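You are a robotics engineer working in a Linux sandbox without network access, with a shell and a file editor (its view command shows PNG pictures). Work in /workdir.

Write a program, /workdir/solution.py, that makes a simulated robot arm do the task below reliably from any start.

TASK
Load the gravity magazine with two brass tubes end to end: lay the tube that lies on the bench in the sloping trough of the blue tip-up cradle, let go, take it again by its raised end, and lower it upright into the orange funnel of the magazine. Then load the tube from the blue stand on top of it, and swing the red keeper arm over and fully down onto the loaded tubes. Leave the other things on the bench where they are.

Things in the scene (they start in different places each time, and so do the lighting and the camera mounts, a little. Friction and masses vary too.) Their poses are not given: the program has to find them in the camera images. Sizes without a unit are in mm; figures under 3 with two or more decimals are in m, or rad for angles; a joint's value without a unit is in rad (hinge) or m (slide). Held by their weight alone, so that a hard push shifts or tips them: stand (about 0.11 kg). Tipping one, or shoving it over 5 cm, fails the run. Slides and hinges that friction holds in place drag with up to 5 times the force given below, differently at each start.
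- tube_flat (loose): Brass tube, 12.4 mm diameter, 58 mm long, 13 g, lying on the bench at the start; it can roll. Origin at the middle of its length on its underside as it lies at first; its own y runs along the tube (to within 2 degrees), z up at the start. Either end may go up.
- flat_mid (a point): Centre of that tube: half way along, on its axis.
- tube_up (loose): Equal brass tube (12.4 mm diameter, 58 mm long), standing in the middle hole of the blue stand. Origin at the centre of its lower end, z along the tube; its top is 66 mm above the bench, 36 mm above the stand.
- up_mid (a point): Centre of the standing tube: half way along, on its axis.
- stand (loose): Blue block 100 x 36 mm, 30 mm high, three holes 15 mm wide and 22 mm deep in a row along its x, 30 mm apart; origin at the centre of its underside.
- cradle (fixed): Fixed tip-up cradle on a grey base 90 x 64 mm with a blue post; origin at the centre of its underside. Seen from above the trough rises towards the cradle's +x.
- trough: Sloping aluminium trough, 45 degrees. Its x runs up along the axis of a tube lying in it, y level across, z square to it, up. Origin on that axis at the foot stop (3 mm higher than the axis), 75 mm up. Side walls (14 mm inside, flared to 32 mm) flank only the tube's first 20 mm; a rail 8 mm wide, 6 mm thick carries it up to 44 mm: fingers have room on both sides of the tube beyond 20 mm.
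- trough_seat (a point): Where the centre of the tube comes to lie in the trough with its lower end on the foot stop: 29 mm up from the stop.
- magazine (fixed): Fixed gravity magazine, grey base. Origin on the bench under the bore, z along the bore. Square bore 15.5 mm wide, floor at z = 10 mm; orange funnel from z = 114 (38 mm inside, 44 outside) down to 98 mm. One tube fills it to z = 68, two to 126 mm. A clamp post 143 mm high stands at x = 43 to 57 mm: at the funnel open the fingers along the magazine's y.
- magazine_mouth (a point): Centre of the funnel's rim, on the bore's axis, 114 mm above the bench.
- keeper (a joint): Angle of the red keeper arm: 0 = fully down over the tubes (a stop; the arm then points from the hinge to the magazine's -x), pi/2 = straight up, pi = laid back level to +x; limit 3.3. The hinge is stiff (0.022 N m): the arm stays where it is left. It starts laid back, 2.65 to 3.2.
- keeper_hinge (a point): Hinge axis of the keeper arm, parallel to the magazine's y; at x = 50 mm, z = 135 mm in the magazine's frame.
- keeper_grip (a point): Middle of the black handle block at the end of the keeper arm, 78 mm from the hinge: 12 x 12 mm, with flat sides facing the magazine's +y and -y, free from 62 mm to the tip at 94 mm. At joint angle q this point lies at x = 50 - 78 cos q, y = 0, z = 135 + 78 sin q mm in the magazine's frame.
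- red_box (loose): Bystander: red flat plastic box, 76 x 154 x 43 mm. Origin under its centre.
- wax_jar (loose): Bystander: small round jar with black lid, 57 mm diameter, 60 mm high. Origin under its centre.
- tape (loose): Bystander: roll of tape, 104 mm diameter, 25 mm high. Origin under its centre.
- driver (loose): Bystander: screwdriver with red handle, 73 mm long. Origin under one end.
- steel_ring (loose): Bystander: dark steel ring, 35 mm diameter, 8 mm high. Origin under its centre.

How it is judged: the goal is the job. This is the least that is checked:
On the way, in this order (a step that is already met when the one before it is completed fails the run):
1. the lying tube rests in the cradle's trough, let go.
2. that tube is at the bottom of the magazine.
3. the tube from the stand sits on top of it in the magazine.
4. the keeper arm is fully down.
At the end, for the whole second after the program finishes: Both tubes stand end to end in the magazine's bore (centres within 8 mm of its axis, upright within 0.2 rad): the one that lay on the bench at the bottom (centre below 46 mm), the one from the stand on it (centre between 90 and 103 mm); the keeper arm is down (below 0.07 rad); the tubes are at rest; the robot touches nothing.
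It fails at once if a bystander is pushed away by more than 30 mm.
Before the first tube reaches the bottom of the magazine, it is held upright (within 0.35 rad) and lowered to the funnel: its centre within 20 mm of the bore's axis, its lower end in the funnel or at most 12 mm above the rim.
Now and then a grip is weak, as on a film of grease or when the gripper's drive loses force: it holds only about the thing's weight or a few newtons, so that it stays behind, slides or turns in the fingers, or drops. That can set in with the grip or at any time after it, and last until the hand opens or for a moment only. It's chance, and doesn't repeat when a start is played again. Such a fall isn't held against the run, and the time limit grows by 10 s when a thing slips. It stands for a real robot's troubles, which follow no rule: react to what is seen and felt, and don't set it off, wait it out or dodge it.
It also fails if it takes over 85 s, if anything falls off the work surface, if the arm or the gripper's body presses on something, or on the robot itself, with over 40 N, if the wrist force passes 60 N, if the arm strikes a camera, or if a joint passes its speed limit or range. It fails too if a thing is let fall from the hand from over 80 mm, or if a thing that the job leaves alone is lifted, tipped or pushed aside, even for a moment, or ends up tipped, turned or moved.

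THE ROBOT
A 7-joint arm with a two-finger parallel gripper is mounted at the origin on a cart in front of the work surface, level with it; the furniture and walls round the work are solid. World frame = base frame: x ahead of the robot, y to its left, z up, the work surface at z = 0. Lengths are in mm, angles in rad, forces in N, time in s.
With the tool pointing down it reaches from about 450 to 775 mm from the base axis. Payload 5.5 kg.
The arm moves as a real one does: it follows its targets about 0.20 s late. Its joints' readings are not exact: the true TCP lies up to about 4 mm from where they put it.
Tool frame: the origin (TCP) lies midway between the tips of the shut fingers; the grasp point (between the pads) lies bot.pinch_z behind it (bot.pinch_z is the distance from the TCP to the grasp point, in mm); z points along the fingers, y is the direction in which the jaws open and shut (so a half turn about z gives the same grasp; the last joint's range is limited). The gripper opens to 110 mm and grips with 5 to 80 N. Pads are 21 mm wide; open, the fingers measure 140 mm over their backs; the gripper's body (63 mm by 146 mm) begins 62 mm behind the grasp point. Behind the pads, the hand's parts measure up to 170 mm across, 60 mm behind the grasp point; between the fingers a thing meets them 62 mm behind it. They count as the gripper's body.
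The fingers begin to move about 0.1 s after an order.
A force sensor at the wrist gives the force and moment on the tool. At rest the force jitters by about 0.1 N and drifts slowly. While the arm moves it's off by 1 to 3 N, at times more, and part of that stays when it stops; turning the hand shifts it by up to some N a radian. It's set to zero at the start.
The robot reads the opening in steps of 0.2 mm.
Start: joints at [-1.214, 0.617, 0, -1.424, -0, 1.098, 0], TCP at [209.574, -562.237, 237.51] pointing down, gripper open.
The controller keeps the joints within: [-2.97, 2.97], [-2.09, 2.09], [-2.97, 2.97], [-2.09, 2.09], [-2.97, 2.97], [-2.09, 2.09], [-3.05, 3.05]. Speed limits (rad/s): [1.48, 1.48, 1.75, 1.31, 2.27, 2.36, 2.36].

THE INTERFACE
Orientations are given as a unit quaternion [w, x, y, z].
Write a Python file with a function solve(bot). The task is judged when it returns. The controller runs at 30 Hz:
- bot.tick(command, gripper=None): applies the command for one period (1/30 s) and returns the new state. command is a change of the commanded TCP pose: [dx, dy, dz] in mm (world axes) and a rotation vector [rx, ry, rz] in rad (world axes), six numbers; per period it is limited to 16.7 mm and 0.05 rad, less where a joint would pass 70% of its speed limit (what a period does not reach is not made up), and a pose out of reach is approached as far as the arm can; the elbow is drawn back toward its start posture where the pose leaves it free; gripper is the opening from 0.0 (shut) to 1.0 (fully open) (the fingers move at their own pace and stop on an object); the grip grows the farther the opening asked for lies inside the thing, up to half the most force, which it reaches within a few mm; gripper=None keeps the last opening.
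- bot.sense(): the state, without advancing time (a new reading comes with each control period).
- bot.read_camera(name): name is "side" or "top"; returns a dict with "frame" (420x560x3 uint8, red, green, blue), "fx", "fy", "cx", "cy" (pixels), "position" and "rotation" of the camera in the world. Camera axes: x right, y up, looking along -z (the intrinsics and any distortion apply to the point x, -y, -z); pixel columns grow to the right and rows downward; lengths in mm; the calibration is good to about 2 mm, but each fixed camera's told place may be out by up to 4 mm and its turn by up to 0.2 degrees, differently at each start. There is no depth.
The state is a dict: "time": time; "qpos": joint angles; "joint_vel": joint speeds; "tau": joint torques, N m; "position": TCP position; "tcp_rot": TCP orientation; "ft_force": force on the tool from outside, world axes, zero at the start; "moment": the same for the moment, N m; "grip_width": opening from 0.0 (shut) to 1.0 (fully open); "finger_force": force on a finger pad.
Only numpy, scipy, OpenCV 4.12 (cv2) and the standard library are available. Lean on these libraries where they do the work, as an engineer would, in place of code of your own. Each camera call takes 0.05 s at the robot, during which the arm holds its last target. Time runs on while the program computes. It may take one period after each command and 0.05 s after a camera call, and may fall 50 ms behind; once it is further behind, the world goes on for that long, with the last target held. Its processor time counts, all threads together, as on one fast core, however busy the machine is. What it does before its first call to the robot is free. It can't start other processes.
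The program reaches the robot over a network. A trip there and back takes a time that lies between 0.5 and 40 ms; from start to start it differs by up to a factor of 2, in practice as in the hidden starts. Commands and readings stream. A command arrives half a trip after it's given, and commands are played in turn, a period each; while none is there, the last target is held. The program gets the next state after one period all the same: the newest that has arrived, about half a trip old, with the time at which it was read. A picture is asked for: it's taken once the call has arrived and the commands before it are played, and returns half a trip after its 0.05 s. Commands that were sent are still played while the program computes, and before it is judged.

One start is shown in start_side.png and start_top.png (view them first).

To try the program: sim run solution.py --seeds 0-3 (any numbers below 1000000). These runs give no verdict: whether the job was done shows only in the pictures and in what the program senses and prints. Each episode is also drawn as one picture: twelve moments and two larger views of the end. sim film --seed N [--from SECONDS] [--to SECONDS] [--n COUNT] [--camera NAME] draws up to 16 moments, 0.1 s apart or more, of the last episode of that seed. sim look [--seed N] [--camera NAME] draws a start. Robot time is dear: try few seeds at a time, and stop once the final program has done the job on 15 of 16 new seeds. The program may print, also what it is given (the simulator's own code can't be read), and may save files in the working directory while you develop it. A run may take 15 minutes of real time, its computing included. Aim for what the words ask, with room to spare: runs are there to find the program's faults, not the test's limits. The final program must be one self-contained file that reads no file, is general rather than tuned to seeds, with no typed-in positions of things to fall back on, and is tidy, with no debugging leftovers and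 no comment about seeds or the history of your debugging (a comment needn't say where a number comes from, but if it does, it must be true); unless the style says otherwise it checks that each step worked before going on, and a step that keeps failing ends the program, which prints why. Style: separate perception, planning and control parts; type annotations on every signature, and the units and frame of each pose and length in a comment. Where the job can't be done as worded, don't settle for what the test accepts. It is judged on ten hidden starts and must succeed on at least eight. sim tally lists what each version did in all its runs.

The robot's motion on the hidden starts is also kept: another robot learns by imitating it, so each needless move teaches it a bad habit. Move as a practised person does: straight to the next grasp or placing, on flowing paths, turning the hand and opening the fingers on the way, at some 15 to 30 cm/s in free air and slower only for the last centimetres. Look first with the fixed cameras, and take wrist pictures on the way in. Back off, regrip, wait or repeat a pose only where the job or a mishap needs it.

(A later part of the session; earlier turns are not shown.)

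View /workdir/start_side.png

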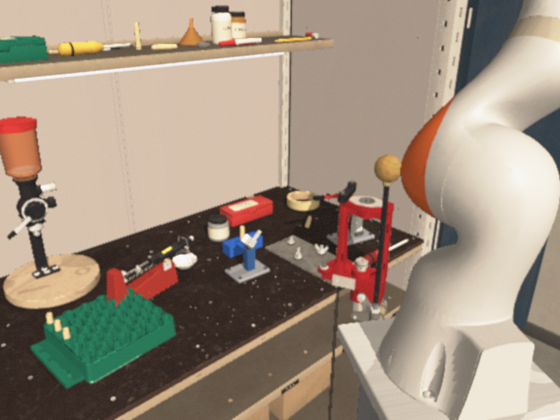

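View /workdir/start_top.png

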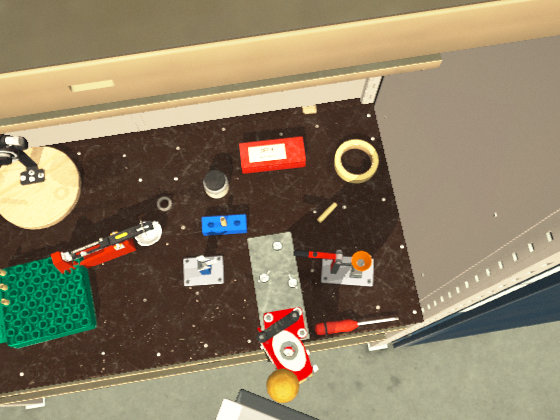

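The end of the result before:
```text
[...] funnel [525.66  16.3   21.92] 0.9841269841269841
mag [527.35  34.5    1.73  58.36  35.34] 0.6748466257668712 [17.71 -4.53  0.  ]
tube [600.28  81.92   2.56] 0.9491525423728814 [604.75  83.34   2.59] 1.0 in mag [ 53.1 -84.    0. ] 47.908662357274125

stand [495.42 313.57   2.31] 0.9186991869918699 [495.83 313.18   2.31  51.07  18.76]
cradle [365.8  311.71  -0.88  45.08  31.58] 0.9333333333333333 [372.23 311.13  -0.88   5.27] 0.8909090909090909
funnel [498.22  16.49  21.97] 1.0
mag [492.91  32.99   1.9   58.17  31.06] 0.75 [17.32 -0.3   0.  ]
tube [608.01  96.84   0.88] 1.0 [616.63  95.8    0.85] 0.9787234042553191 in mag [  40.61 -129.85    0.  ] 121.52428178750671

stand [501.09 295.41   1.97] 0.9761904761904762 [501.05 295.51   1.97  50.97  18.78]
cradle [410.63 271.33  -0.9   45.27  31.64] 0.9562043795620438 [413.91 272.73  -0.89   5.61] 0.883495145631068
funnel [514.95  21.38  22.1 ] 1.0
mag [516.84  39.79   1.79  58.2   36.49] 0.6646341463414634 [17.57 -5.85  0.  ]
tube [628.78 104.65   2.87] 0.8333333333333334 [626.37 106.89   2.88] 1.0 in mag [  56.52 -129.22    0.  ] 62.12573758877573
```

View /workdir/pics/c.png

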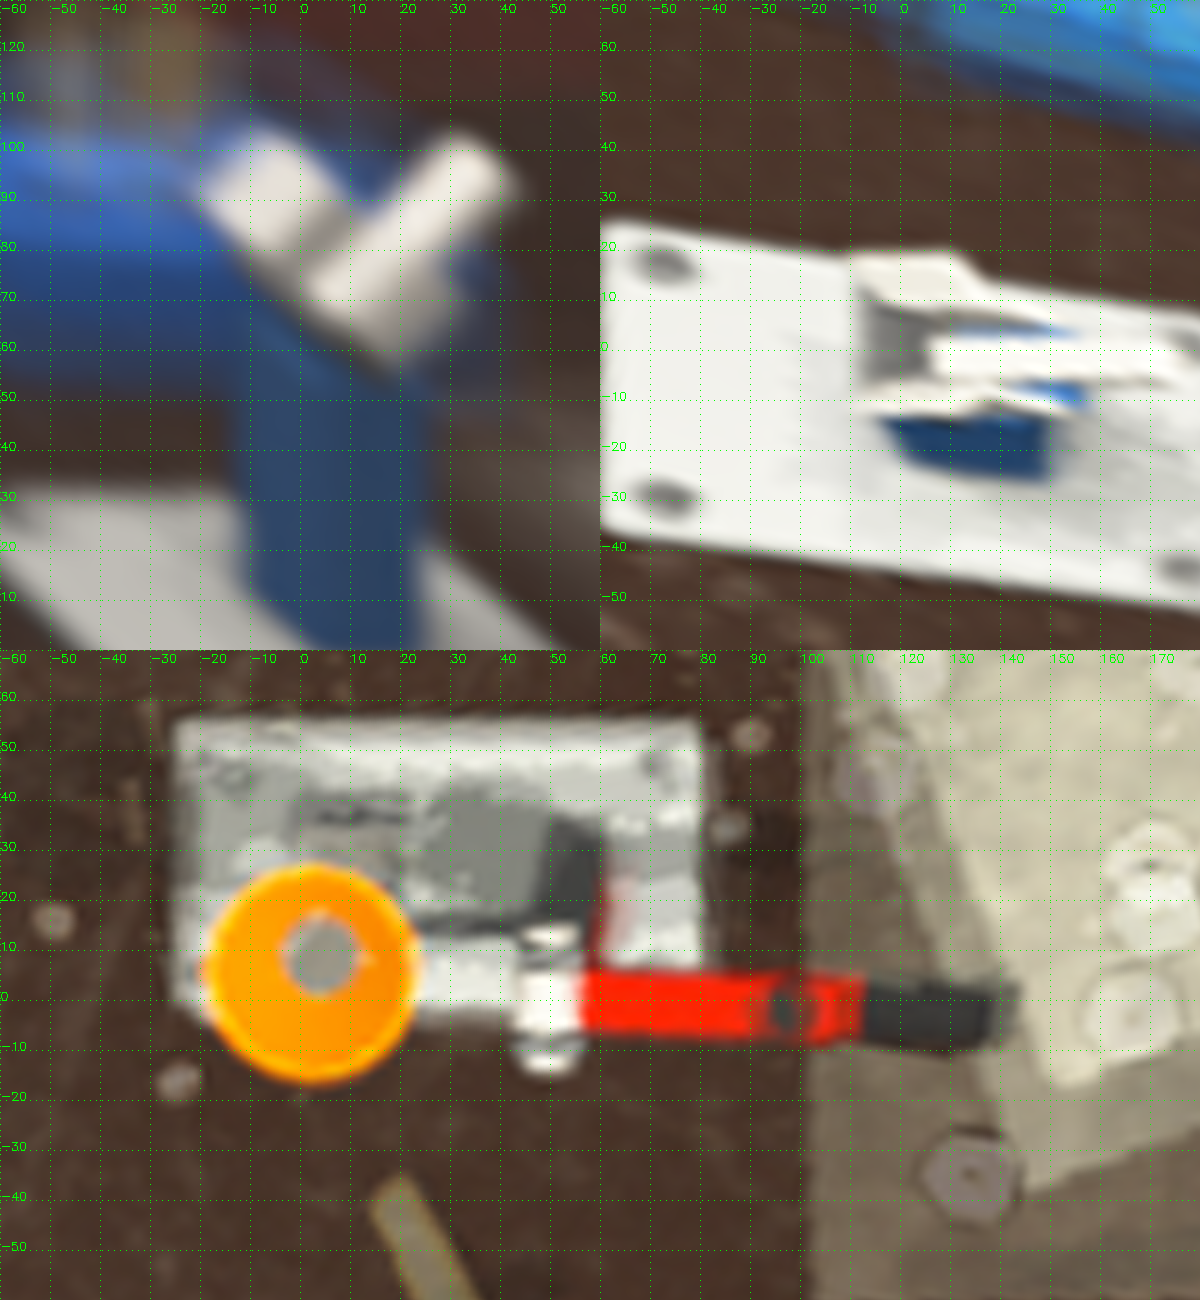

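```bash
cd /workdir; cp p_head.py ex1.py; cat >> ex1.py <<'E'
import pickle,time
def rot(p): return Rotation.from_euler('ZYX',p[3:])*Rotation.from_euler('y',np.pi)
class Arm:
    def __init__(s,bot):
        s.bot=bot;s.st=bot.sense();s.log=[];s.pics={};s.g=110;s.cmd=s.pose();s.tag=''
    def pose(s):
        w,x,y,z=s.st['tcp_rot'];return np.r_[s.st['position'],(Rotation.from_quat([x,y,z,w])*Rotation.from_euler('y',np.pi)).as_euler('ZYX')]
    def step(s,p):
        s.st=s.bot.tick(np.r_[p[:3]-s.cmd[:3],(rot(p)*rot(s.cmd).inv()).as_rotvec()],s.g/110);s.cmd=p.copy();s.log.append((s.tag,p.copy(),s.pose(),s.st))
    def wait(s,n):
        for _ in range(n):s.step(s.cmd)
    def move(s,pts,guard=None,n=11):
        P=[s.cmd];T=[0]
        for p,v in pts:
            p=np.array(p,float);T.append(T[-1]+max(np.linalg.norm(p[:3]-P[-1][:3])/v,np.linalg.norm(p[3:]-P[-1][3:])/1.0,1e-3));P.append(p)
        t=np.arange(-n,T[-1]*30+n+1)/30;w=np.hanning(n+2)[1:-1];w/=w.sum()
        Q=np.array([np.convolve(np.interp(t,T,c),w,'valid') for c in np.array(P).T]).T[2:]
        for q in Q:
            s.step(q)
            if guard and guard(): return True
    def look(s,n):
        s.pics[n]=(s.pose(),s.bot.read_camera('top'),s.bot.read_camera('side'))
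def solve(bot):
    a=Arm(bot)
    try: run(a)
    finally: pickle.dump((a.log,a.pics),open('/workdir/data/ex1.pkl','wb'))
def run(a):
    a.look('start')
    tube=np.array([621.92,89.44]);ty=1.4-np.pi;cr=np.array([414.68,297.97,75]);cy=-1.03;fu=np.array([516.95,-8.02]);my=1.71-np.pi
    g=tube+13*heading(ty)[:2];y0=a.cmd[3]
    a.tag='swing';a.g=36
    a.move([([315,-270,320,y0,0,0],280),([302,-156,345,y0,0,0],280),([374,-66,325,y0,0,0],280),([560,60,220,ty,0,0],280),([*g,120,ty,0,0],250),([*g,14,ty,0,0],150)])
    a.wait(12);a.look('pre');f0=a.st['ft_force'].copy()
    a.tag='touch';a.move([([*g,-5,ty,0,0],10)],lambda:a.st['ft_force'][2]-f0[2]>3,3)
    p=a.cmd.copy();p[2]=a.pose()[2];z0=p[2];a.step(p);a.wait(15);p[2]+=1.5;a.step(p);a.wait(5)
    a.tag='close';a.g=0;a.wait(25)
    ex=(heading(cy)+UP)/2**.5;ez=(UP-heading(cy))/2**.5
    seat=cr+42*ex-4.7*ez
    a.tag='carry';a.move([([*g,120,ty,0,0],200),([520,190,220,cy,-.3,0],250),([*(seat+35*ez+8*ex),cy,-np.pi/4,0],200)])
    a.wait(12);a.look('hover');f0=a.st['ft_force'].copy()
    a.tag='place';a.move([([*(seat+12*ez+6*ex),cy,-np.pi/4,0],60),([*(seat-5*ez+6*ex),cy,-np.pi/4,0],10)],lambda:np.linalg.norm(a.st['ft_force']-f0)>4,3)
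    a.step(np.r_[a.pose()[:3],a.cmd[3:]]);a.wait(10);a.look('placed')
    a.tag='open';a.g=36;a.wait(20);a.look('open')
    b=np.radians(25);gp=cr+45*ex
    a.tag='turn';a.move([([*(cr+66*ex),cy,-.3,0],60),([*(cr+70*ex),cy,b,0],60)]);a.wait(10);a.look('turned')
    a.move([([*gp,cy,b,0],60)]);a.wait(10);a.look('regrasp');a.tag='close2';a.g=0;a.wait(25)
    a.tag='lift';a.move([([*(gp+25*ex+10*ez),cy,b,0],80)]);a.wait(10);a.look('lifted')
    b-=np.pi/4
    a.move([([470,150,250,my,0,0],200),([495,70,250,my,b,0],200)]);a.wait(10);a.look('way')
    a.move([([*fu,200,my,b,0],200)]);a.wait(10);a.look('high')
    a.move([([*fu,168,my,b,0],100)]);a.wait(10);a.look('funnel');f0=a.st['ft_force'].copy()
    a.tag='insert';a.move([([*fu,122,my,b,0],15)],lambda:np.linalg.norm(a.st['ft_force']-f0)>10,3)
    a.step(np.r_[a.pose()[:3],a.cmd[3:]]);a.wait(10);a.look('in')
    a.tag='open2';a.g=30;a.wait(20)
    a.move([([*fu,220,my,b,0],150),([517,309,220,my,b,0],250),([517,309,100,my,b,0],150)]);a.wait(10);a.look('stand')
E
sim run ex1.py --seeds 0; ls pics
```

```text
seed 0: stopped at 31.19 s: the arm or the gripper's body pressed on something with over 40 N (arm wrist2 on upper_shelf_c1) (31.19 s)
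  peaks (forces smoothed over 0.04 s; joint_speed as a share of its limit): {'wrist_N': 46.92, 'joint_speed': 0.7}
seed 0 drawn, picture: /workdir/pics/film_9_0.png
1 run
a.png
b.png
c.png
film_9_0.png
look_1.png
o.png
s0.png
s1.png
t0.png
t1.png
```

View /workdir/pics/film_9_0.png

```bash
cd /workdir; cat > lg.py <<'E'
import pickle,numpy as np,sys
np.set_printoptions(precision=2,suppress=True,linewidth=220)
log,pics=pickle.load(open(sys.argv[1],'rb'))
k=int(sys.argv[2]); tags=sys.argv[3:]
for i,(tag,c,p,s) in enumerate(log):
    if i%k==0 and (not tags or tag in tags): print(f"{s['time']:.2f}",tag,c,(p-c),s['ft_force'],round(s['grip_width']*110,1),round(s['finger_force'],1),s['qpos'] if not tags else '')
E
python3 lg.py data/ex1.pkl 8
```

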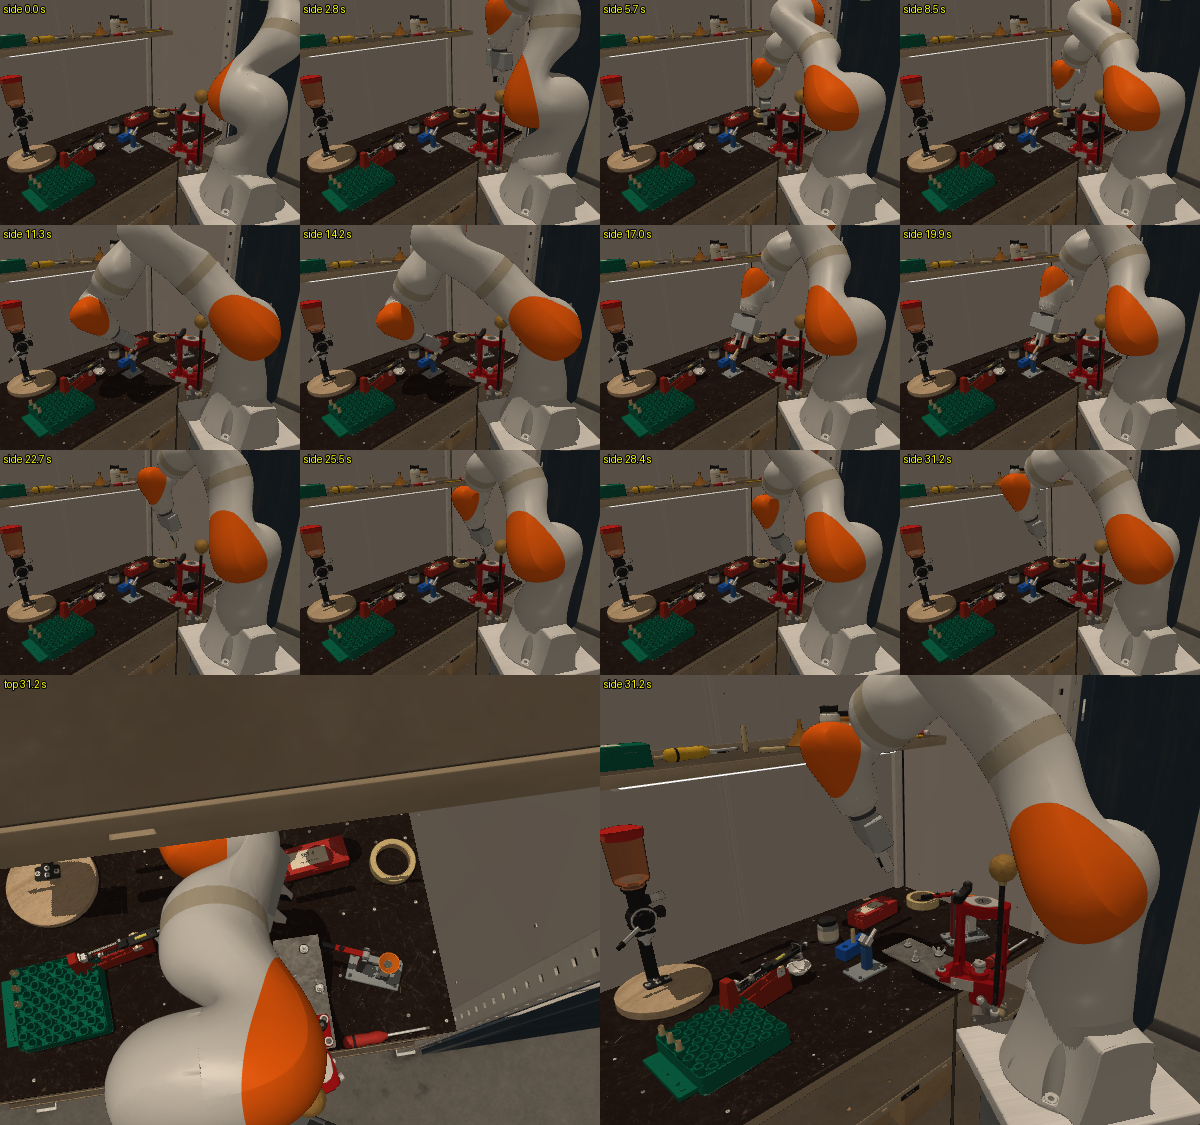

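```text
0.17 swing [ 209.61 -562.15  237.54   -1.21   -0.      0.  ] [-0.04 -0.09 -0.03 -0.    0.   -0.  ] [0.01 0.06 0.03] 109.9 0.0 [-1.21  0.62 -0.   -1.42  0.    1.1   0.  ]
0.44 swing [ 221.86 -528.2   247.12   -1.21   -0.      0.  ] [-11.14 -30.71  -8.76  -0.    -0.    -0.  ] [-0.74 -2.11 -0.27] 57.9 0.0 [-1.21  0.61  0.   -1.43 -0.    1.1   0.  ]
0.71 swing [ 246.31 -460.41  266.25   -1.21   -0.      0.  ] [-19.64 -56.12 -15.53  -0.    -0.     0.  ] [-1.57 -0.93  0.17] 36.0 0.0 [-1.16  0.53  0.01 -1.54 -0.    1.08  0.06]
0.97 swing [ 270.8  -392.53  285.42   -1.21   -0.      0.  ] [-19.99 -58.46 -15.96  -0.    -0.     0.  ] [-1.33 -0.4  -0.47] 36.0 0.0 [-1.08  0.41  0.02 -1.67 -0.01  1.07  0.16]
1.24 swing [ 295.29 -324.65  304.58   -1.21   -0.      0.  ] [-19.9  -58.54 -16.03  -0.    -0.     0.  ] [-0.93  0.76 -0.2 ] 36.0 0.0 [-0.99  0.29  0.05 -1.78 -0.02  1.07  0.28]
1.51 swing [ 312.1  -255.68  322.97   -1.21   -0.      0.  ] [-12.4  -59.52 -15.4   -0.     0.     0.  ] [ 1.01  0.35 -0.51] 36.0 0.0 [-0.89  0.19  0.09 -1.85 -0.02  1.1   0.42]
1.77 swing [ 305.55 -183.5   338.77   -1.21    0.      0.  ] [  5.23 -61.6  -13.24   0.     0.     0.  ] [ 0.08  0.91 -0.55] 36.0 0.0 [-0.8   0.08  0.14 -1.93 -0.01  1.13  0.56]
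2.04 swing [ 330.6  -120.25  337.06   -1.21    0.      0.  ] [-20.98 -53.96   2.2   -0.     0.     0.  ] [-0.73  0.88  0.47] 36.0 0.0 [-0.71 -0.03  0.19 -2.    0.01  1.17  0.69]
2.31 swing [377.98 -65.58 321.61  -1.24   0.     0.  ] [-38.53 -47.96  12.96   0.02  -0.    -0.  ] [-0.55  1.11  1.36] 36.0 0.0 [-0.6  -0.02  0.28 -2.01  0.01  1.15  0.89]
2.58 swing [433.12 -25.95 291.63  -1.38   0.     0.  ] [-46.27 -36.4   25.3    0.12  -0.    -0.  ] [-0.97  0.24  0.81] 36.0 0.0 [-0.48  0.09  0.34 -1.95 -0.03  1.11  1.14]
2.84 swing [489.12  11.98 260.01  -1.54   0.     0.  ] [-47.58 -34.08  27.91   0.14   0.     0.  ] [-0.01 -0.29  0.1 ] 36.0 0.0 [-0.35  0.24  0.35 -1.86 -0.09  1.06  1.44]
3.11 swing [544.62  49.27 227.82  -1.7    0.     0.  ] [-47.08 -32.87  28.76   0.13   0.     0.  ] [ 1.68  0.94 -0.35] 36.0 0.0 [-0.2   0.4   0.3  -1.74 -0.13  1.03  1.71]
3.38 swing [584.85  66.92 178.39  -1.74   0.     0.  ] [-34.08 -15.71  43.28   0.04   0.     0.  ] [ 1.05 -0.11  0.22] 36.0 0.0 [-0.08  0.55  0.24 -1.6  -0.15  1.01  1.9 ]
3.64 swing [615.4   75.43 123.34  -1.74   0.     0.  ] [-25.72  -7.79  47.31   0.     0.    -0.  ] [ 0.29 -0.33 -1.48] 36.0 0.0 [-0.02  0.7   0.2  -1.5  -0.15  0.96  1.96]
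3.91 swing [619.71  76.63  81.22  -1.74   0.     0.  ] [-4.65 -1.34 37.08  0.    0.   -0.  ] [ 2.49 -0.   -1.01] 36.0 0.0 [ 0.02  0.82  0.17 -1.42 -0.15  0.91  1.97]
4.17 swing [619.71  76.63  41.22  -1.74   0.     0.  ] [-0.14 -0.02 34.64 -0.    0.   -0.  ] [ 1.1  -1.24  0.05] 36.0 0.0 [ 0.03  0.89  0.14 -1.41 -0.15  0.85  1.96]
4.44 swing [619.71  76.63  14.62  -1.74   0.     0.  ] [ 0.12  0.06 21.77 -0.    0.   -0.  ] [ 1.12 -0.73 -0.81] 36.0 0.0 [ 0.05  0.96  0.12 -1.41 -0.14  0.79  1.96]
4.71 swing [619.71  76.63  14.    -1.74   0.     0.  ] [-0.09  0.02  2.34  0.    0.   -0.  ] [ 0.88 -0.58 -0.27] 36.0 0.0 [ 0.06  0.99  0.11 -1.4  -0.13  0.76  1.95]
4.97 swing [619.71  76.63  14.    -1.74   0.     0.  ] [-0.03  0.01  0.14  0.    0.   -0.  ] [ 0.88 -0.46 -0.43] 36.0 0.0 [ 0.06  0.99  0.1  -1.4  -0.12  0.75  1.94]
5.40 touch [619.71  76.63  11.67  -1.74   0.     0.  ] [0.01 0.01 1.89 0.   0.   0.  ] [ 0.78 -0.21 -0.31] 36.0 0.0 [ 0.07  0.99  0.09 -1.4  -0.11  0.75  1.94]
5.67 touch [619.71  76.63   9.    -1.74   0.     0.  ] [0.   0.01 2.27 0.   0.   0.  ] [ 1.2  -0.46  0.16] 36.0 0.0 [ 0.07  1.    0.08 -1.4  -0.1   0.75  1.93]
5.93 touch [619.71  76.63   6.33  -1.74   0.     0.  ] [-0.    0.    2.29 -0.    0.   -0.  ] [ 1.35 -0.35  0.07] 36.0 0.0 [ 0.08  1.    0.07 -1.4  -0.09  0.75  1.92]
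6.20 touch [619.71  76.63   3.67  -1.74   0.     0.  ] [-0.01  0.    2.3  -0.    0.   -0.  ] [ 1.16 -0.34 -0.03] 36.0 0.0 [ 0.08  1.01  0.06 -1.4  -0.08  0.74  1.92]
6.47 touch [619.71  76.63   1.    -1.74   0.     0.  ] [-0.01  0.02  2.29  0.    0.   -0.  ] [ 0.79 -0.41  0.08] 36.0 0.0 [ 0.09  1.01  0.06 -1.39 -0.07  0.74  1.91]
6.73 touch [619.71  76.63  -1.67  -1.74   0.     0.  ] [-0.01 -0.    2.29 -0.    0.   -0.  ] [ 1.01 -0.29 -0.04] 36.0 0.0 [ 0.09  1.02  0.05 -1.39 -0.07  0.73  1.91]
7.00 touch [619.71  76.63  -0.63  -1.74   0.     0.  ] [ 0.1   0.01 -0.11 -0.   -0.   -0.  ] [-15.69  -1.98  41.74] 35.8 20.9 [ 0.09  1.02  0.05 -1.39 -0.06  0.73  1.9 ]
7.27 touch [619.71  76.63  -0.63  -1.74   0.     0.  ] [-0.01 -0.    0.09  0.   -0.   -0.  ] [-2.91 -0.5   7.7 ] 36.0 4.0 [ 0.1   1.02  0.04 -1.39 -0.05  0.73  1.9 ]
7.53 touch [619.71  76.63   0.87  -1.74   0.     0.  ] [-0.02  0.01 -1.3   0.   -0.   -0.  ] [ 0.97 -0.06 -0.68] 36.0 0.0 [ 0.1   1.02  0.04 -1.39 -0.05  0.73  1.9 ]
7.80 close [619.71  76.63   0.87  -1.74   0.     0.  ] [-0.01  0.   -0.14  0.    0.   -0.  ] [ 1.26  0.06 -0.3 ] 21.9 0.0 [ 0.1   1.02  0.04 -1.39 -0.04  0.73  1.89]
8.07 close [619.71  76.63   0.87  -1.74   0.     0.  ] [-0.01  0.01 -0.02  0.    0.   -0.  ] [ 1.2  -0.06 -0.32] 11.4 40.0 [ 0.1   1.02  0.03 -1.39 -0.04  0.73  1.89]
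8.33 close [619.71  76.63   0.87  -1.74   0.     0.  ] [-0.01  0.01 -0.01  0.    0.   -0.  ] [ 1.27 -0.23 -0.41] 11.4 40.0 [ 0.1   1.02  0.03 -1.39 -0.04  0.73  1.89]
8.60 carry [619.71  76.63   6.73  -1.74   0.     0.  ] [-0.03  0.   -5.81  0.    0.   -0.  ] [ 1.26 -0.2  -0.64] 11.4 40.0 [ 0.11  1.02  0.03 -1.39 -0.03  0.73  1.89]
8.87 carry [619.71  76.63  54.21  -1.74   0.     0.  ] [ -0.15  -0.01 -38.84   0.    -0.    -0.  ] [ 0.43 -0.36 -2.48] 11.4 40.0 [ 0.11  0.99  0.02 -1.4  -0.03  0.75  1.88]
9.13 carry [618.7   77.78 106.99  -1.73  -0.     0.  ] [  1.3   -1.12 -44.86  -0.01   0.    -0.  ] [ 1.33 -0.79  0.17] 11.4 40.0 [ 0.11  0.91  0.02 -1.41 -0.03  0.82  1.88]
9.40 carry [593.32 106.63 146.46  -1.55  -0.08   0.  ] [ 21.86 -24.59 -34.11  -0.15   0.06   0.  ] [ 0.82 -2.41  1.44] 11.4 40.0 [ 0.13  0.83  0.02 -1.42 -0.04  0.9   1.87]
9.67 carry [558.89 145.78 181.    -1.31  -0.18   0.  ] [ 29.19 -32.49 -30.07  -0.21   0.09   0.  ] [ 1.51 -1.15  0.93] 11.4 40.0 [ 0.22  0.73  0.02 -1.47 -0.13  0.95  1.83]
9.93 carry [524.59 184.49 211.95  -1.08  -0.29   0.  ] [ 29.56 -32.62 -26.19  -0.2    0.09   0.  ] [-0.74  0.87 -1.42] 11.4 40.0 [ 0.35  0.64  0.02 -1.56 -0.25  0.97  1.78]
10.20 carry [492.08 217.32 194.91  -1.03  -0.44   0.  ] [ 28.13 -28.08  12.96  -0.05   0.13   0.  ] [-1.03  0.8   0.4 ] 11.4 40.0 [ 0.51  0.57  0.   -1.64 -0.38  0.98  1.81]
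10.47 carry [460.01 248.7  166.08  -1.03  -0.6    0.  ] [ 27.43 -26.86  23.19  -0.     0.14  -0.  ] [ 0.42  0.49 -0.89] 11.4 40.0 [ 0.71  0.6  -0.06 -1.69 -0.52  0.98  2.01]
10.73 carry [429.24 278.8  138.42  -1.03  -0.75   0.  ] [ 26.14 -25.47  22.77   0.     0.13  -0.01] [ 0.3  -1.09 -1.07] 11.4 40.0 [ 0.9   0.7  -0.12 -1.69 -0.61  1.03  2.23]
11.00 carry [421.85 286.03 131.78  -1.03  -0.79   0.  ] [ 6.72 -6.4   5.61  0.    0.04 -0.  ] [-1.25  0.73 -3.35] 11.4 40.0 [ 1.05  0.8  -0.16 -1.66 -0.65  1.1   2.37]
11.27 carry [421.85 286.03 131.78  -1.03  -0.79   0.  ] [ 0.46 -0.45  0.35  0.    0.   -0.  ] [-0.69 -0.44 -1.74] 11.4 40.0 [ 1.09  0.83 -0.18 -1.64 -0.64  1.12  2.39]
11.69 place [423.84 282.72 127.19  -1.03  -0.79   0.  ] [-1.98  3.29  4.55  0.    0.   -0.  ] [-0.53 -0.41 -1.29] 11.4 40.0 [ 1.11  0.84 -0.2  -1.64 -0.63  1.12  2.39]
11.96 place [429.07 274.   115.08  -1.03  -0.79   0.  ] [-4.25  7.15  9.87 -0.    0.    0.  ] [ 0.47 -0.51 -1.76] 11.4 40.0 [ 1.11  0.85 -0.22 -1.65 -0.63  1.09  2.39]
12.22 place [430.4  271.79 112.35  -1.03  -0.79   0.  ] [-1.44  2.33  2.95  0.   -0.   -0.  ] [-0.08 -0.63 -1.61] 11.4 40.0 [ 1.11  0.86 -0.23 -1.66 -0.63  1.07  2.39]
12.49 place [431.37 270.17 110.46  -1.03  -0.79   0.  ] [-0.9   1.45  1.7   0.    0.   -0.  ] [-0.05 -0.09 -1.48] 11.4 40.0 [ 1.11  0.87 -0.25 -1.66 -0.62  1.05  2.38]
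12.76 place [432.34 268.56 108.57  -1.03  -0.79   0.  ] [-0.86  1.4   1.61  0.    0.   -0.  ] [-0.16 -0.22 -1.33] 11.4 40.0 [ 1.12  0.87 -0.26 -1.66 -0.61  1.04  2.38]
13.03 place [433.31 266.94 106.69  -1.03  -0.79   0.  ] [-0.85  1.4   1.61  0.    0.   -0.  ] [ 0.08 -0.88 -1.47] 11.4 40.0 [ 1.12  0.88 -0.27 -1.66 -0.61  1.03  2.37]
13.29 place [434.28 265.32 104.8   -1.03  -0.79   0.  ] [-0.85  1.4   1.62  0.    0.   -0.  ] [-0.2  -0.76 -1.77] 11.4 40.0 [ 1.13  0.88 -0.28 -1.67 -0.6   1.03  2.37]
13.56 place [433.68 266.36 105.98  -1.03  -0.79   0.  ] [ 0.21 -0.07 -0.23  0.    0.    0.  ] [-6.37  5.68 10.15] 11.4 40.0 [ 1.13  0.88 -0.29 -1.67 -0.6   1.02  2.37]
13.99 open [433.68 266.36 105.98  -1.03  -0.79   0.  ] [-0.05  0.15  0.    0.    0.    0.  ] [-2.07  1.32  0.55] 11.4 40.0 [ 1.14  0.89 -0.3  -1.67 -0.59  1.02  2.36]
14.26 open [433.68 266.36 105.98  -1.03  -0.79   0.  ] [-0.    0.01 -0.01  0.    0.    0.  ] [-0.45 -0.49 -1.38] 35.6 0.0 [ 1.14  0.89 -0.3  -1.67 -0.59  1.02  2.36]
14.53 open [433.68 266.36 105.98  -1.03  -0.79   0.  ] [-0.01  0.   -0.    0.    0.   -0.  ] [-0.48 -0.48 -1.28] 36.0 0.0 [ 1.14  0.89 -0.31 -1.67 -0.58  1.02  2.35]
14.96 turn [434.44 265.09 108.35  -1.03  -0.71   0.  ] [-0.77  1.24 -2.34  0.   -0.07 -0.  ] [-0.72 -0.03 -1.7 ] 36.0 0.0 [ 1.15  0.89 -0.31 -1.67 -0.57  1.01  2.35]
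15.22 turn [437.13 260.59 116.75  -1.03  -0.45   0.  ] [-2.61  3.41 -7.73  0.   -0.21 -0.  ] [-0.41  0.72 -1.66] 36.0 0.0 [ 1.08  0.82 -0.28 -1.71 -0.53  0.94  2.27]
15.49 turn [438.92 257.6  122.07  -1.03  -0.19   0.  ] [-2.56  1.74 -6.27  0.   -0.22 -0.01] [-0.88 -0.16  0.14] 36.0 0.0 [ 0.89  0.7  -0.18 -1.76 -0.39  0.83  2.06]
15.76 turn [439.46 256.71 123.13  -1.03   0.08   0.  ] [-2.07  0.21 -3.41  0.   -0.23 -0.01] [ 0.39  0.23 -0.35] 36.0 0.0 [ 0.63  0.63 -0.02 -1.79 -0.2   0.75  1.79]
16.02 turn [439.98 255.84 124.14  -1.03   0.34   0.  ] [-2.07  0.05 -3.22 -0.   -0.24 -0.01] [-0.32 -0.44  0.45] 36.0 0.0 [ 0.36  0.63  0.15 -1.79  0.02  0.75  1.49]
16.29 turn [440.16 255.54 124.5   -1.03   0.44   0.  ] [-1.23 -0.46 -2.19 -0.   -0.1  -0.01] [ 0.25 -1.41  0.27] 36.0 0.0 [ 0.12  0.68  0.3  -1.77  0.21  0.8   1.24]
16.56 turn [440.16 255.54 124.5   -1.03   0.44   0.  ] [-0.21 -0.14 -0.46 -0.   -0.02 -0.  ] [-0.3  -0.05  0.57] 36.0 0.0 [ 0.06  0.7   0.33 -1.76  0.26  0.82  1.17]
16.98 turn [439.52 256.6  123.26  -1.03   0.44   0.  ] [ 0.51 -1.04  1.03 -0.   -0.02 -0.  ] [-0.29  0.15  0.72] 36.0 0.0 [ 0.06  0.7   0.32 -1.76  0.28  0.82  1.15]
17.25 turn [434.34 265.23 113.19  -1.03   0.44   0.  ] [ 4.16 -7.01  8.02 -0.   -0.02 -0.  ] [-0.56 -0.39  1.17] 36.0 0.0 [ 0.07  0.71  0.32 -1.76  0.28  0.81  1.15]
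17.52 turn [431.09 270.65 106.87  -1.03   0.44   0.  ] [ 2.48 -4.27  4.85  0.   -0.02 -0.  ] [-0.52  0.62 -0.36] 36.0 0.0 [ 0.09  0.72  0.31 -1.77  0.29  0.79  1.15]
17.78 turn [431.06 270.69 106.82  -1.03   0.44   0.  ] [ 0.11 -0.39  0.31  0.   -0.02 -0.  ] [-0.84  0.4   0.74] 36.0 0.0 [ 0.1   0.73  0.31 -1.77  0.3   0.77  1.15]
18.21 close2 [431.06 270.69 106.82  -1.03   0.44   0.  ] [-0.12  0.02 -0.18  0.   -0.02 -0.  ] [-0.56  0.37  0.8 ] 36.0 0.0 [ 0.11  0.73  0.3  -1.77  0.3   0.77  1.15]
18.48 close2 [431.06 270.69 106.82  -1.03   0.44   0.  ] [-0.12  0.03 -0.19  0.   -0.02 -0.  ] [-0.44  0.3   0.77] 11.2 40.0 [ 0.11  0.73  0.3  -1.77  0.31  0.77  1.15]
18.74 close2 [431.06 270.69 106.82  -1.03   0.44   0.  ] [-0.12  0.02 -0.19  0.   -0.02 -0.  ] [-0.5   0.27  0.83] 11.2 40.0 [ 0.11  0.73  0.3  -1.77  0.31  0.78  1.14]
19.01 lift [431.1  270.63 106.98  -1.03   0.44   0.  ] [-0.16  0.08 -0.35  0.   -0.02 -0.  ] [-0.51  0.29  0.68] 11.2 40.0 [ 0.12  0.73  0.29 -1.77  0.31  0.78  1.14]
19.27 lift [433.77 266.19 119.08  -1.03   0.44   0.  ] [ -2.48   3.87 -10.8   -0.    -0.02  -0.  ] [-0.88  0.39 -0.15] 11.2 40.0 [ 0.12  0.72  0.29 -1.77  0.32  0.78  1.14]
19.54 lift [436.48 261.67 131.38  -1.03   0.44   0.  ] [-2.18  3.53 -9.72  0.   -0.02 -0.  ] [-0.27 -0.01  1.13] 11.2 40.0 [ 0.11  0.7   0.28 -1.76  0.32  0.81  1.14]
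19.81 lift [436.52 261.6  131.57  -1.03   0.44   0.  ] [-0.3   0.42 -1.2   0.   -0.02 -0.  ] [-0.45 -0.01  0.68] 11.2 40.0 [ 0.11  0.68  0.28 -1.76  0.32  0.83  1.14]
20.23 lift [436.61 261.31 131.87  -1.03   0.44   0.  ] [-0.2   0.32 -0.5   0.   -0.02 -0.  ] [-0.48  0.27  0.62] 11.2 40.0 [ 0.11  0.68  0.27 -1.76  0.32  0.84  1.13]
20.50 lift [443.24 239.21 155.33  -1.11   0.35   0.  ] [ -6.05  19.3  -20.89   0.07   0.06  -0.  ] [-0.96  0.57 -1.01] 11.2 40.0 [ 0.12  0.67  0.26 -1.77  0.32  0.84  1.15]
20.77 lift [453.99 203.38 193.35  -1.24   0.21   0.  ] [ -9.02  29.78 -32.42   0.11   0.1   -0.  ] [-1.38  0.38 -0.76] 11.2 40.0 [ 0.17  0.57  0.19 -1.79  0.27  0.84  1.27]
21.03 lift [464.74 167.53 231.3   -1.37   0.07   0.  ] [ -9.29  30.85 -33.4    0.11   0.1   -0.  ] [-0.83  0.15 -0.18] 11.2 40.0 [ 0.24  0.47  0.09 -1.8   0.17  0.88  1.47]
21.30 lift [478.12 124.02 249.95  -1.43  -0.11   0.  ] [-11.75  38.01 -16.08   0.05   0.14  -0.  ] [-0.55  1.32  0.51] 11.2 40.0 [ 0.32  0.41 -0.   -1.77  0.03  0.96  1.68]
21.57 lift [492.68  77.42 250.    -1.43  -0.32   0.  ] [-12.69  38.99  -2.63   0.01   0.15  -0.  ] [ 0.38  1.06 -0.51] 11.2 40.0 [ 0.4   0.41 -0.08 -1.74 -0.15  1.03  1.82]
21.83 lift [495.    70.   250.    -1.43  -0.35   0.  ] [-2.9   8.07 -0.89  0.    0.02 -0.  ] [ 1.58 -0.35 -0.66] 11.2 40.0 [ 0.45  0.44 -0.14 -1.73 -0.3   1.06  1.91]
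22.10 lift [495.    70.   250.    -1.43  -0.35   0.  ] [-0.35  0.63 -0.27  0.   -0.02 -0.  ] [ 0.38 -0.31 -0.66] 11.2 40.0 [ 0.46  0.45 -0.16 -1.73 -0.33  1.07  1.93]
22.52 lift [498.38  57.98 242.3   -1.43  -0.35   0.  ] [-3.35 11.58  7.2   0.   -0.02 -0.  ] [ 0.26  0.77 -0.52] 11.2 40.0 [ 0.46  0.45 -0.16 -1.73 -0.34  1.07  1.93]
22.79 lift [510.35  15.43 215.03  -1.43  -0.35   0.  ] [-9.54 34.65 21.86  0.   -0.02 -0.  ] [ 0.43  0.69 -0.75] 11.2 40.0 [ 0.43  0.46 -0.17 -1.74 -0.34  1.02  1.9 ]
23.06 lift [516.91  -7.88 200.09  -1.43  -0.35   0.  ] [-5.08 18.91 11.89 -0.   -0.02 -0.  ] [-0.04 -1.62 -0.55] 11.2 40.0 [ 0.36  0.5  -0.19 -1.76 -0.35  0.94  1.84]
23.32 lift [516.95  -8.02 200.    -1.43  -0.35   0.  ] [-0.63  1.76  0.94 -0.   -0.02 -0.  ] [ 0.61 -0.35 -1.21] 11.2 40.0 [ 0.33  0.52 -0.19 -1.76 -0.35  0.91  1.82]
23.75 lift [516.95  -8.02 199.33  -1.43  -0.35   0.  ] [-0.14  0.04  0.49  0.   -0.02 -0.  ] [ 0.25 -0.22 -0.85] 11.2 40.0 [ 0.33  0.52 -0.19 -1.76 -0.35  0.9   1.82]
24.02 lift [516.95  -8.02 180.11  -1.43  -0.35   0.  ] [-0.04  0.06 16.16 -0.   -0.02 -0.  ] [ 0.32  0.05 -0.4 ] 11.2 40.0 [ 0.33  0.53 -0.19 -1.76 -0.35  0.89  1.82]
24.28 lift [516.95  -8.02 168.02  -1.43  -0.35   0.  ] [-0.08  0.03  9.24  0.   -0.02 -0.  ] [ 0.93 -0.05 -1.15] 11.2 40.0 [ 0.33  0.56 -0.2  -1.78 -0.35  0.85  1.83]
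24.55 lift [516.95  -8.02 168.    -1.43  -0.35   0.  ] [-0.15  0.02  0.63  0.   -0.02 -0.  ] [ 0.29  0.11 -1.01] 11.2 40.0 [ 0.33  0.58 -0.2  -1.78 -0.35  0.84  1.84]
24.98 insert [516.95  -8.02 166.5   -1.43  -0.35   0.  ] [-0.11  0.03  1.31  0.   -0.02 -0.  ] [ 0.07  0.11 -0.62] 11.2 40.0 [ 0.33  0.58 -0.2  -1.78 -0.35  0.83  1.84]
25.25 insert [516.95  -8.02 162.5   -1.43  -0.35   0.  ] [-0.11  0.03  3.09  0.   -0.02 -0.  ] [ 0.54 -0.66 -0.74] 11.2 40.0 [ 0.34  0.58 -0.2  -1.78 -0.35  0.83  1.84]
25.52 insert [516.95  -8.02 158.5   -1.43  -0.35   0.  ] [-0.12  0.03  3.24  0.   -0.02 -0.  ] [ 0.45 -0.42 -0.84] 11.2 40.0 [ 0.34  0.59 -0.2  -1.78 -0.35  0.82  1.85]
25.78 insert [516.95  -8.02 154.5   -1.43  -0.35   0.  ] [-0.13  0.02  3.25  0.   -0.02 -0.  ] [ 0.34  0.06 -0.47] 11.2 40.0 [ 0.34  0.6  -0.2  -1.78 -0.35  0.81  1.85]
26.05 insert [516.95  -8.02 150.5   -1.43  -0.35   0.  ] [-0.13  0.02  3.25  0.   -0.02 -0.  ] [ 0.28 -0.29 -0.39] 11.2 40.0 [ 0.34  0.6  -0.2  -1.79 -0.35  0.81  1.85]
26.32 insert [516.95  -8.02 146.5   -1.43  -0.35   0.  ] [-0.12  0.02  3.25  0.   -0.02 -0.  ] [ 0.24 -0.44 -1.1 ] 11.2 40.0 [ 0.34  0.61 -0.21 -1.79 -0.35  0.8   1.85]
26.58 insert [516.95  -8.02 142.5   -1.43  -0.35   0.  ] [-0.12  0.03  3.25 -0.   -0.02 -0.  ] [ 0.23 -0.51 -0.8 ] 11.2 40.0 [ 0.34  0.62 -0.21 -1.79 -0.35  0.79  1.86]
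26.85 insert [516.95  -8.02 138.5   -1.43  -0.35   0.  ] [-0.13  0.02  3.25  0.   -0.02 -0.  ] [-0.2  -0.43 -0.92] 11.2 40.0 [ 0.34  0.63 -0.21 -1.79 -0.35  0.78  1.86]
27.12 insert [516.95  -8.02 134.5   -1.43  -0.35   0.  ] [-0.12  0.02  3.25  0.   -0.02 -0.  ] [ 0.8   0.01 -1.19] 11.2 40.0 [ 0.34  0.63 -0.21 -1.79 -0.35  0.77  1.86]
27.38 insert [516.95  -8.02 130.5   -1.43  -0.35   0.  ] [-0.13  0.04  3.25  0.   -0.02 -0.  ] [ 0.57 -0.28 -1.15] 11.2 40.0 [ 0.34  0.64 -0.21 -1.79 -0.35  0.76  1.86]
27.65 insert [516.95  -8.02 126.5   -1.43  -0.35   0.  ] [-0.12  0.03  3.25  0.   -0.02 -0.  ] [ 0.15 -0.16 -0.82] 11.2 40.0 [ 0.35  0.65 -0.22 -1.79 -0.35  0.76  1.87]
27.92 insert [516.95  -8.02 122.5   -1.43  -0.35   0.  ] [-0.12  0.03  3.26  0.   -0.02 -0.  ] [ 0.49 -0.34 -0.92] 11.2 40.0 [ 0.35  0.66 -0.22 -1.79 -0.35  0.75  1.87]
28.18 insert [516.84  -7.99 123.77  -1.43  -0.35   0.  ] [-0.06 -0.01 -1.2   0.   -0.02 -0.  ] [ 0.3  -0.08 -1.33] 11.2 40.0 [ 0.35  0.66 -0.22 -1.79 -0.35  0.74  1.87]
28.62 open2 [516.84  -7.99 123.77  -1.43  -0.35   0.  ] [-0.12  0.02 -0.21  0.   -0.02 -0.  ] [ 0.59 -0.14 -0.91] 11.2 40.0 [ 0.35  0.66 -0.22 -1.79 -0.35  0.74  1.87]
28.88 open2 [516.84  -7.99 123.77  -1.43  -0.35   0.  ] [-0.12  0.02 -0.19  0.   -0.02 -0.  ] [ 0.68 -0.13 -0.72] 29.2 0.0 [ 0.35  0.66 -0.22 -1.79 -0.35  0.74  1.87]
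29.15 open2 [516.84  -7.99 123.77  -1.43  -0.35   0.  ] [-0.12  0.03 -0.19  0.   -0.02 -0.  ] [ 0.66 -0.09 -0.75] 29.9 0.0 [ 0.35  0.66 -0.22 -1.79 -0.35  0.74  1.87]
29.42 open2 [516.84  -7.99 128.16  -1.43  -0.35   0.  ] [-0.13  0.02 -4.54  0.   -0.02 -0.  ] [ 0.69 -0.16 -0.81] 29.9 0.0 [ 0.35  0.66 -0.22 -1.79 -0.34  0.74  1.87]
29.68 open2 [516.88  -8.   163.77  -1.43  -0.35   0.  ] [ -0.22  -0.   -29.26   0.    -0.02  -0.  ] [ 0.06  0.08 -2.53] 29.9 0.0 [ 0.35  0.64 -0.22 -1.79 -0.34  0.76  1.86]
29.95 open2 [516.93  -7.59 203.51  -1.43  -0.35   0.  ] [  0.06  -0.36 -34.     0.    -0.02  -0.  ] [ 0.66  0.62 -1.55] 29.9 0.0 [ 0.35  0.58 -0.22 -1.78 -0.34  0.84  1.83]
30.22 open2 [516.96  31.62 219.99  -1.43  -0.35   0.  ] [  0.15 -34.68 -13.8   -0.    -0.02  -0.  ] [ 0.28 -2.39  0.29] 29.9 0.0 [ 0.36  0.52 -0.21 -1.75 -0.33  0.92  1.81]
30.48 open2 [516.97  98.26 220.    -1.43  -0.35   0.  ] [  0.47 -55.53  -1.33  -0.    -0.02  -0.  ] [ 0.12 -0.54 -0.3 ] 29.9 0.0 [ 0.42  0.52 -0.19 -1.71 -0.32  0.99  1.87]
30.75 open2 [516.98 164.93 220.    -1.43  -0.35   0.  ] [  0.68 -57.36  -0.25  -0.    -0.02  -0.  ] [-1.11  0.46 -0.7 ] 29.9 0.0 [ 0.51  0.56 -0.17 -1.64 -0.31  1.06  1.97]
31.02 open2 [516.99 231.6  220.    -1.43  -0.35   0.  ] [  0.74 -57.5   -0.11  -0.    -0.02  -0.  ] [-0.16  0.09 -0.68] 29.9 0.0 [ 0.6   0.61 -0.14 -1.55 -0.29  1.13  2.05]
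```

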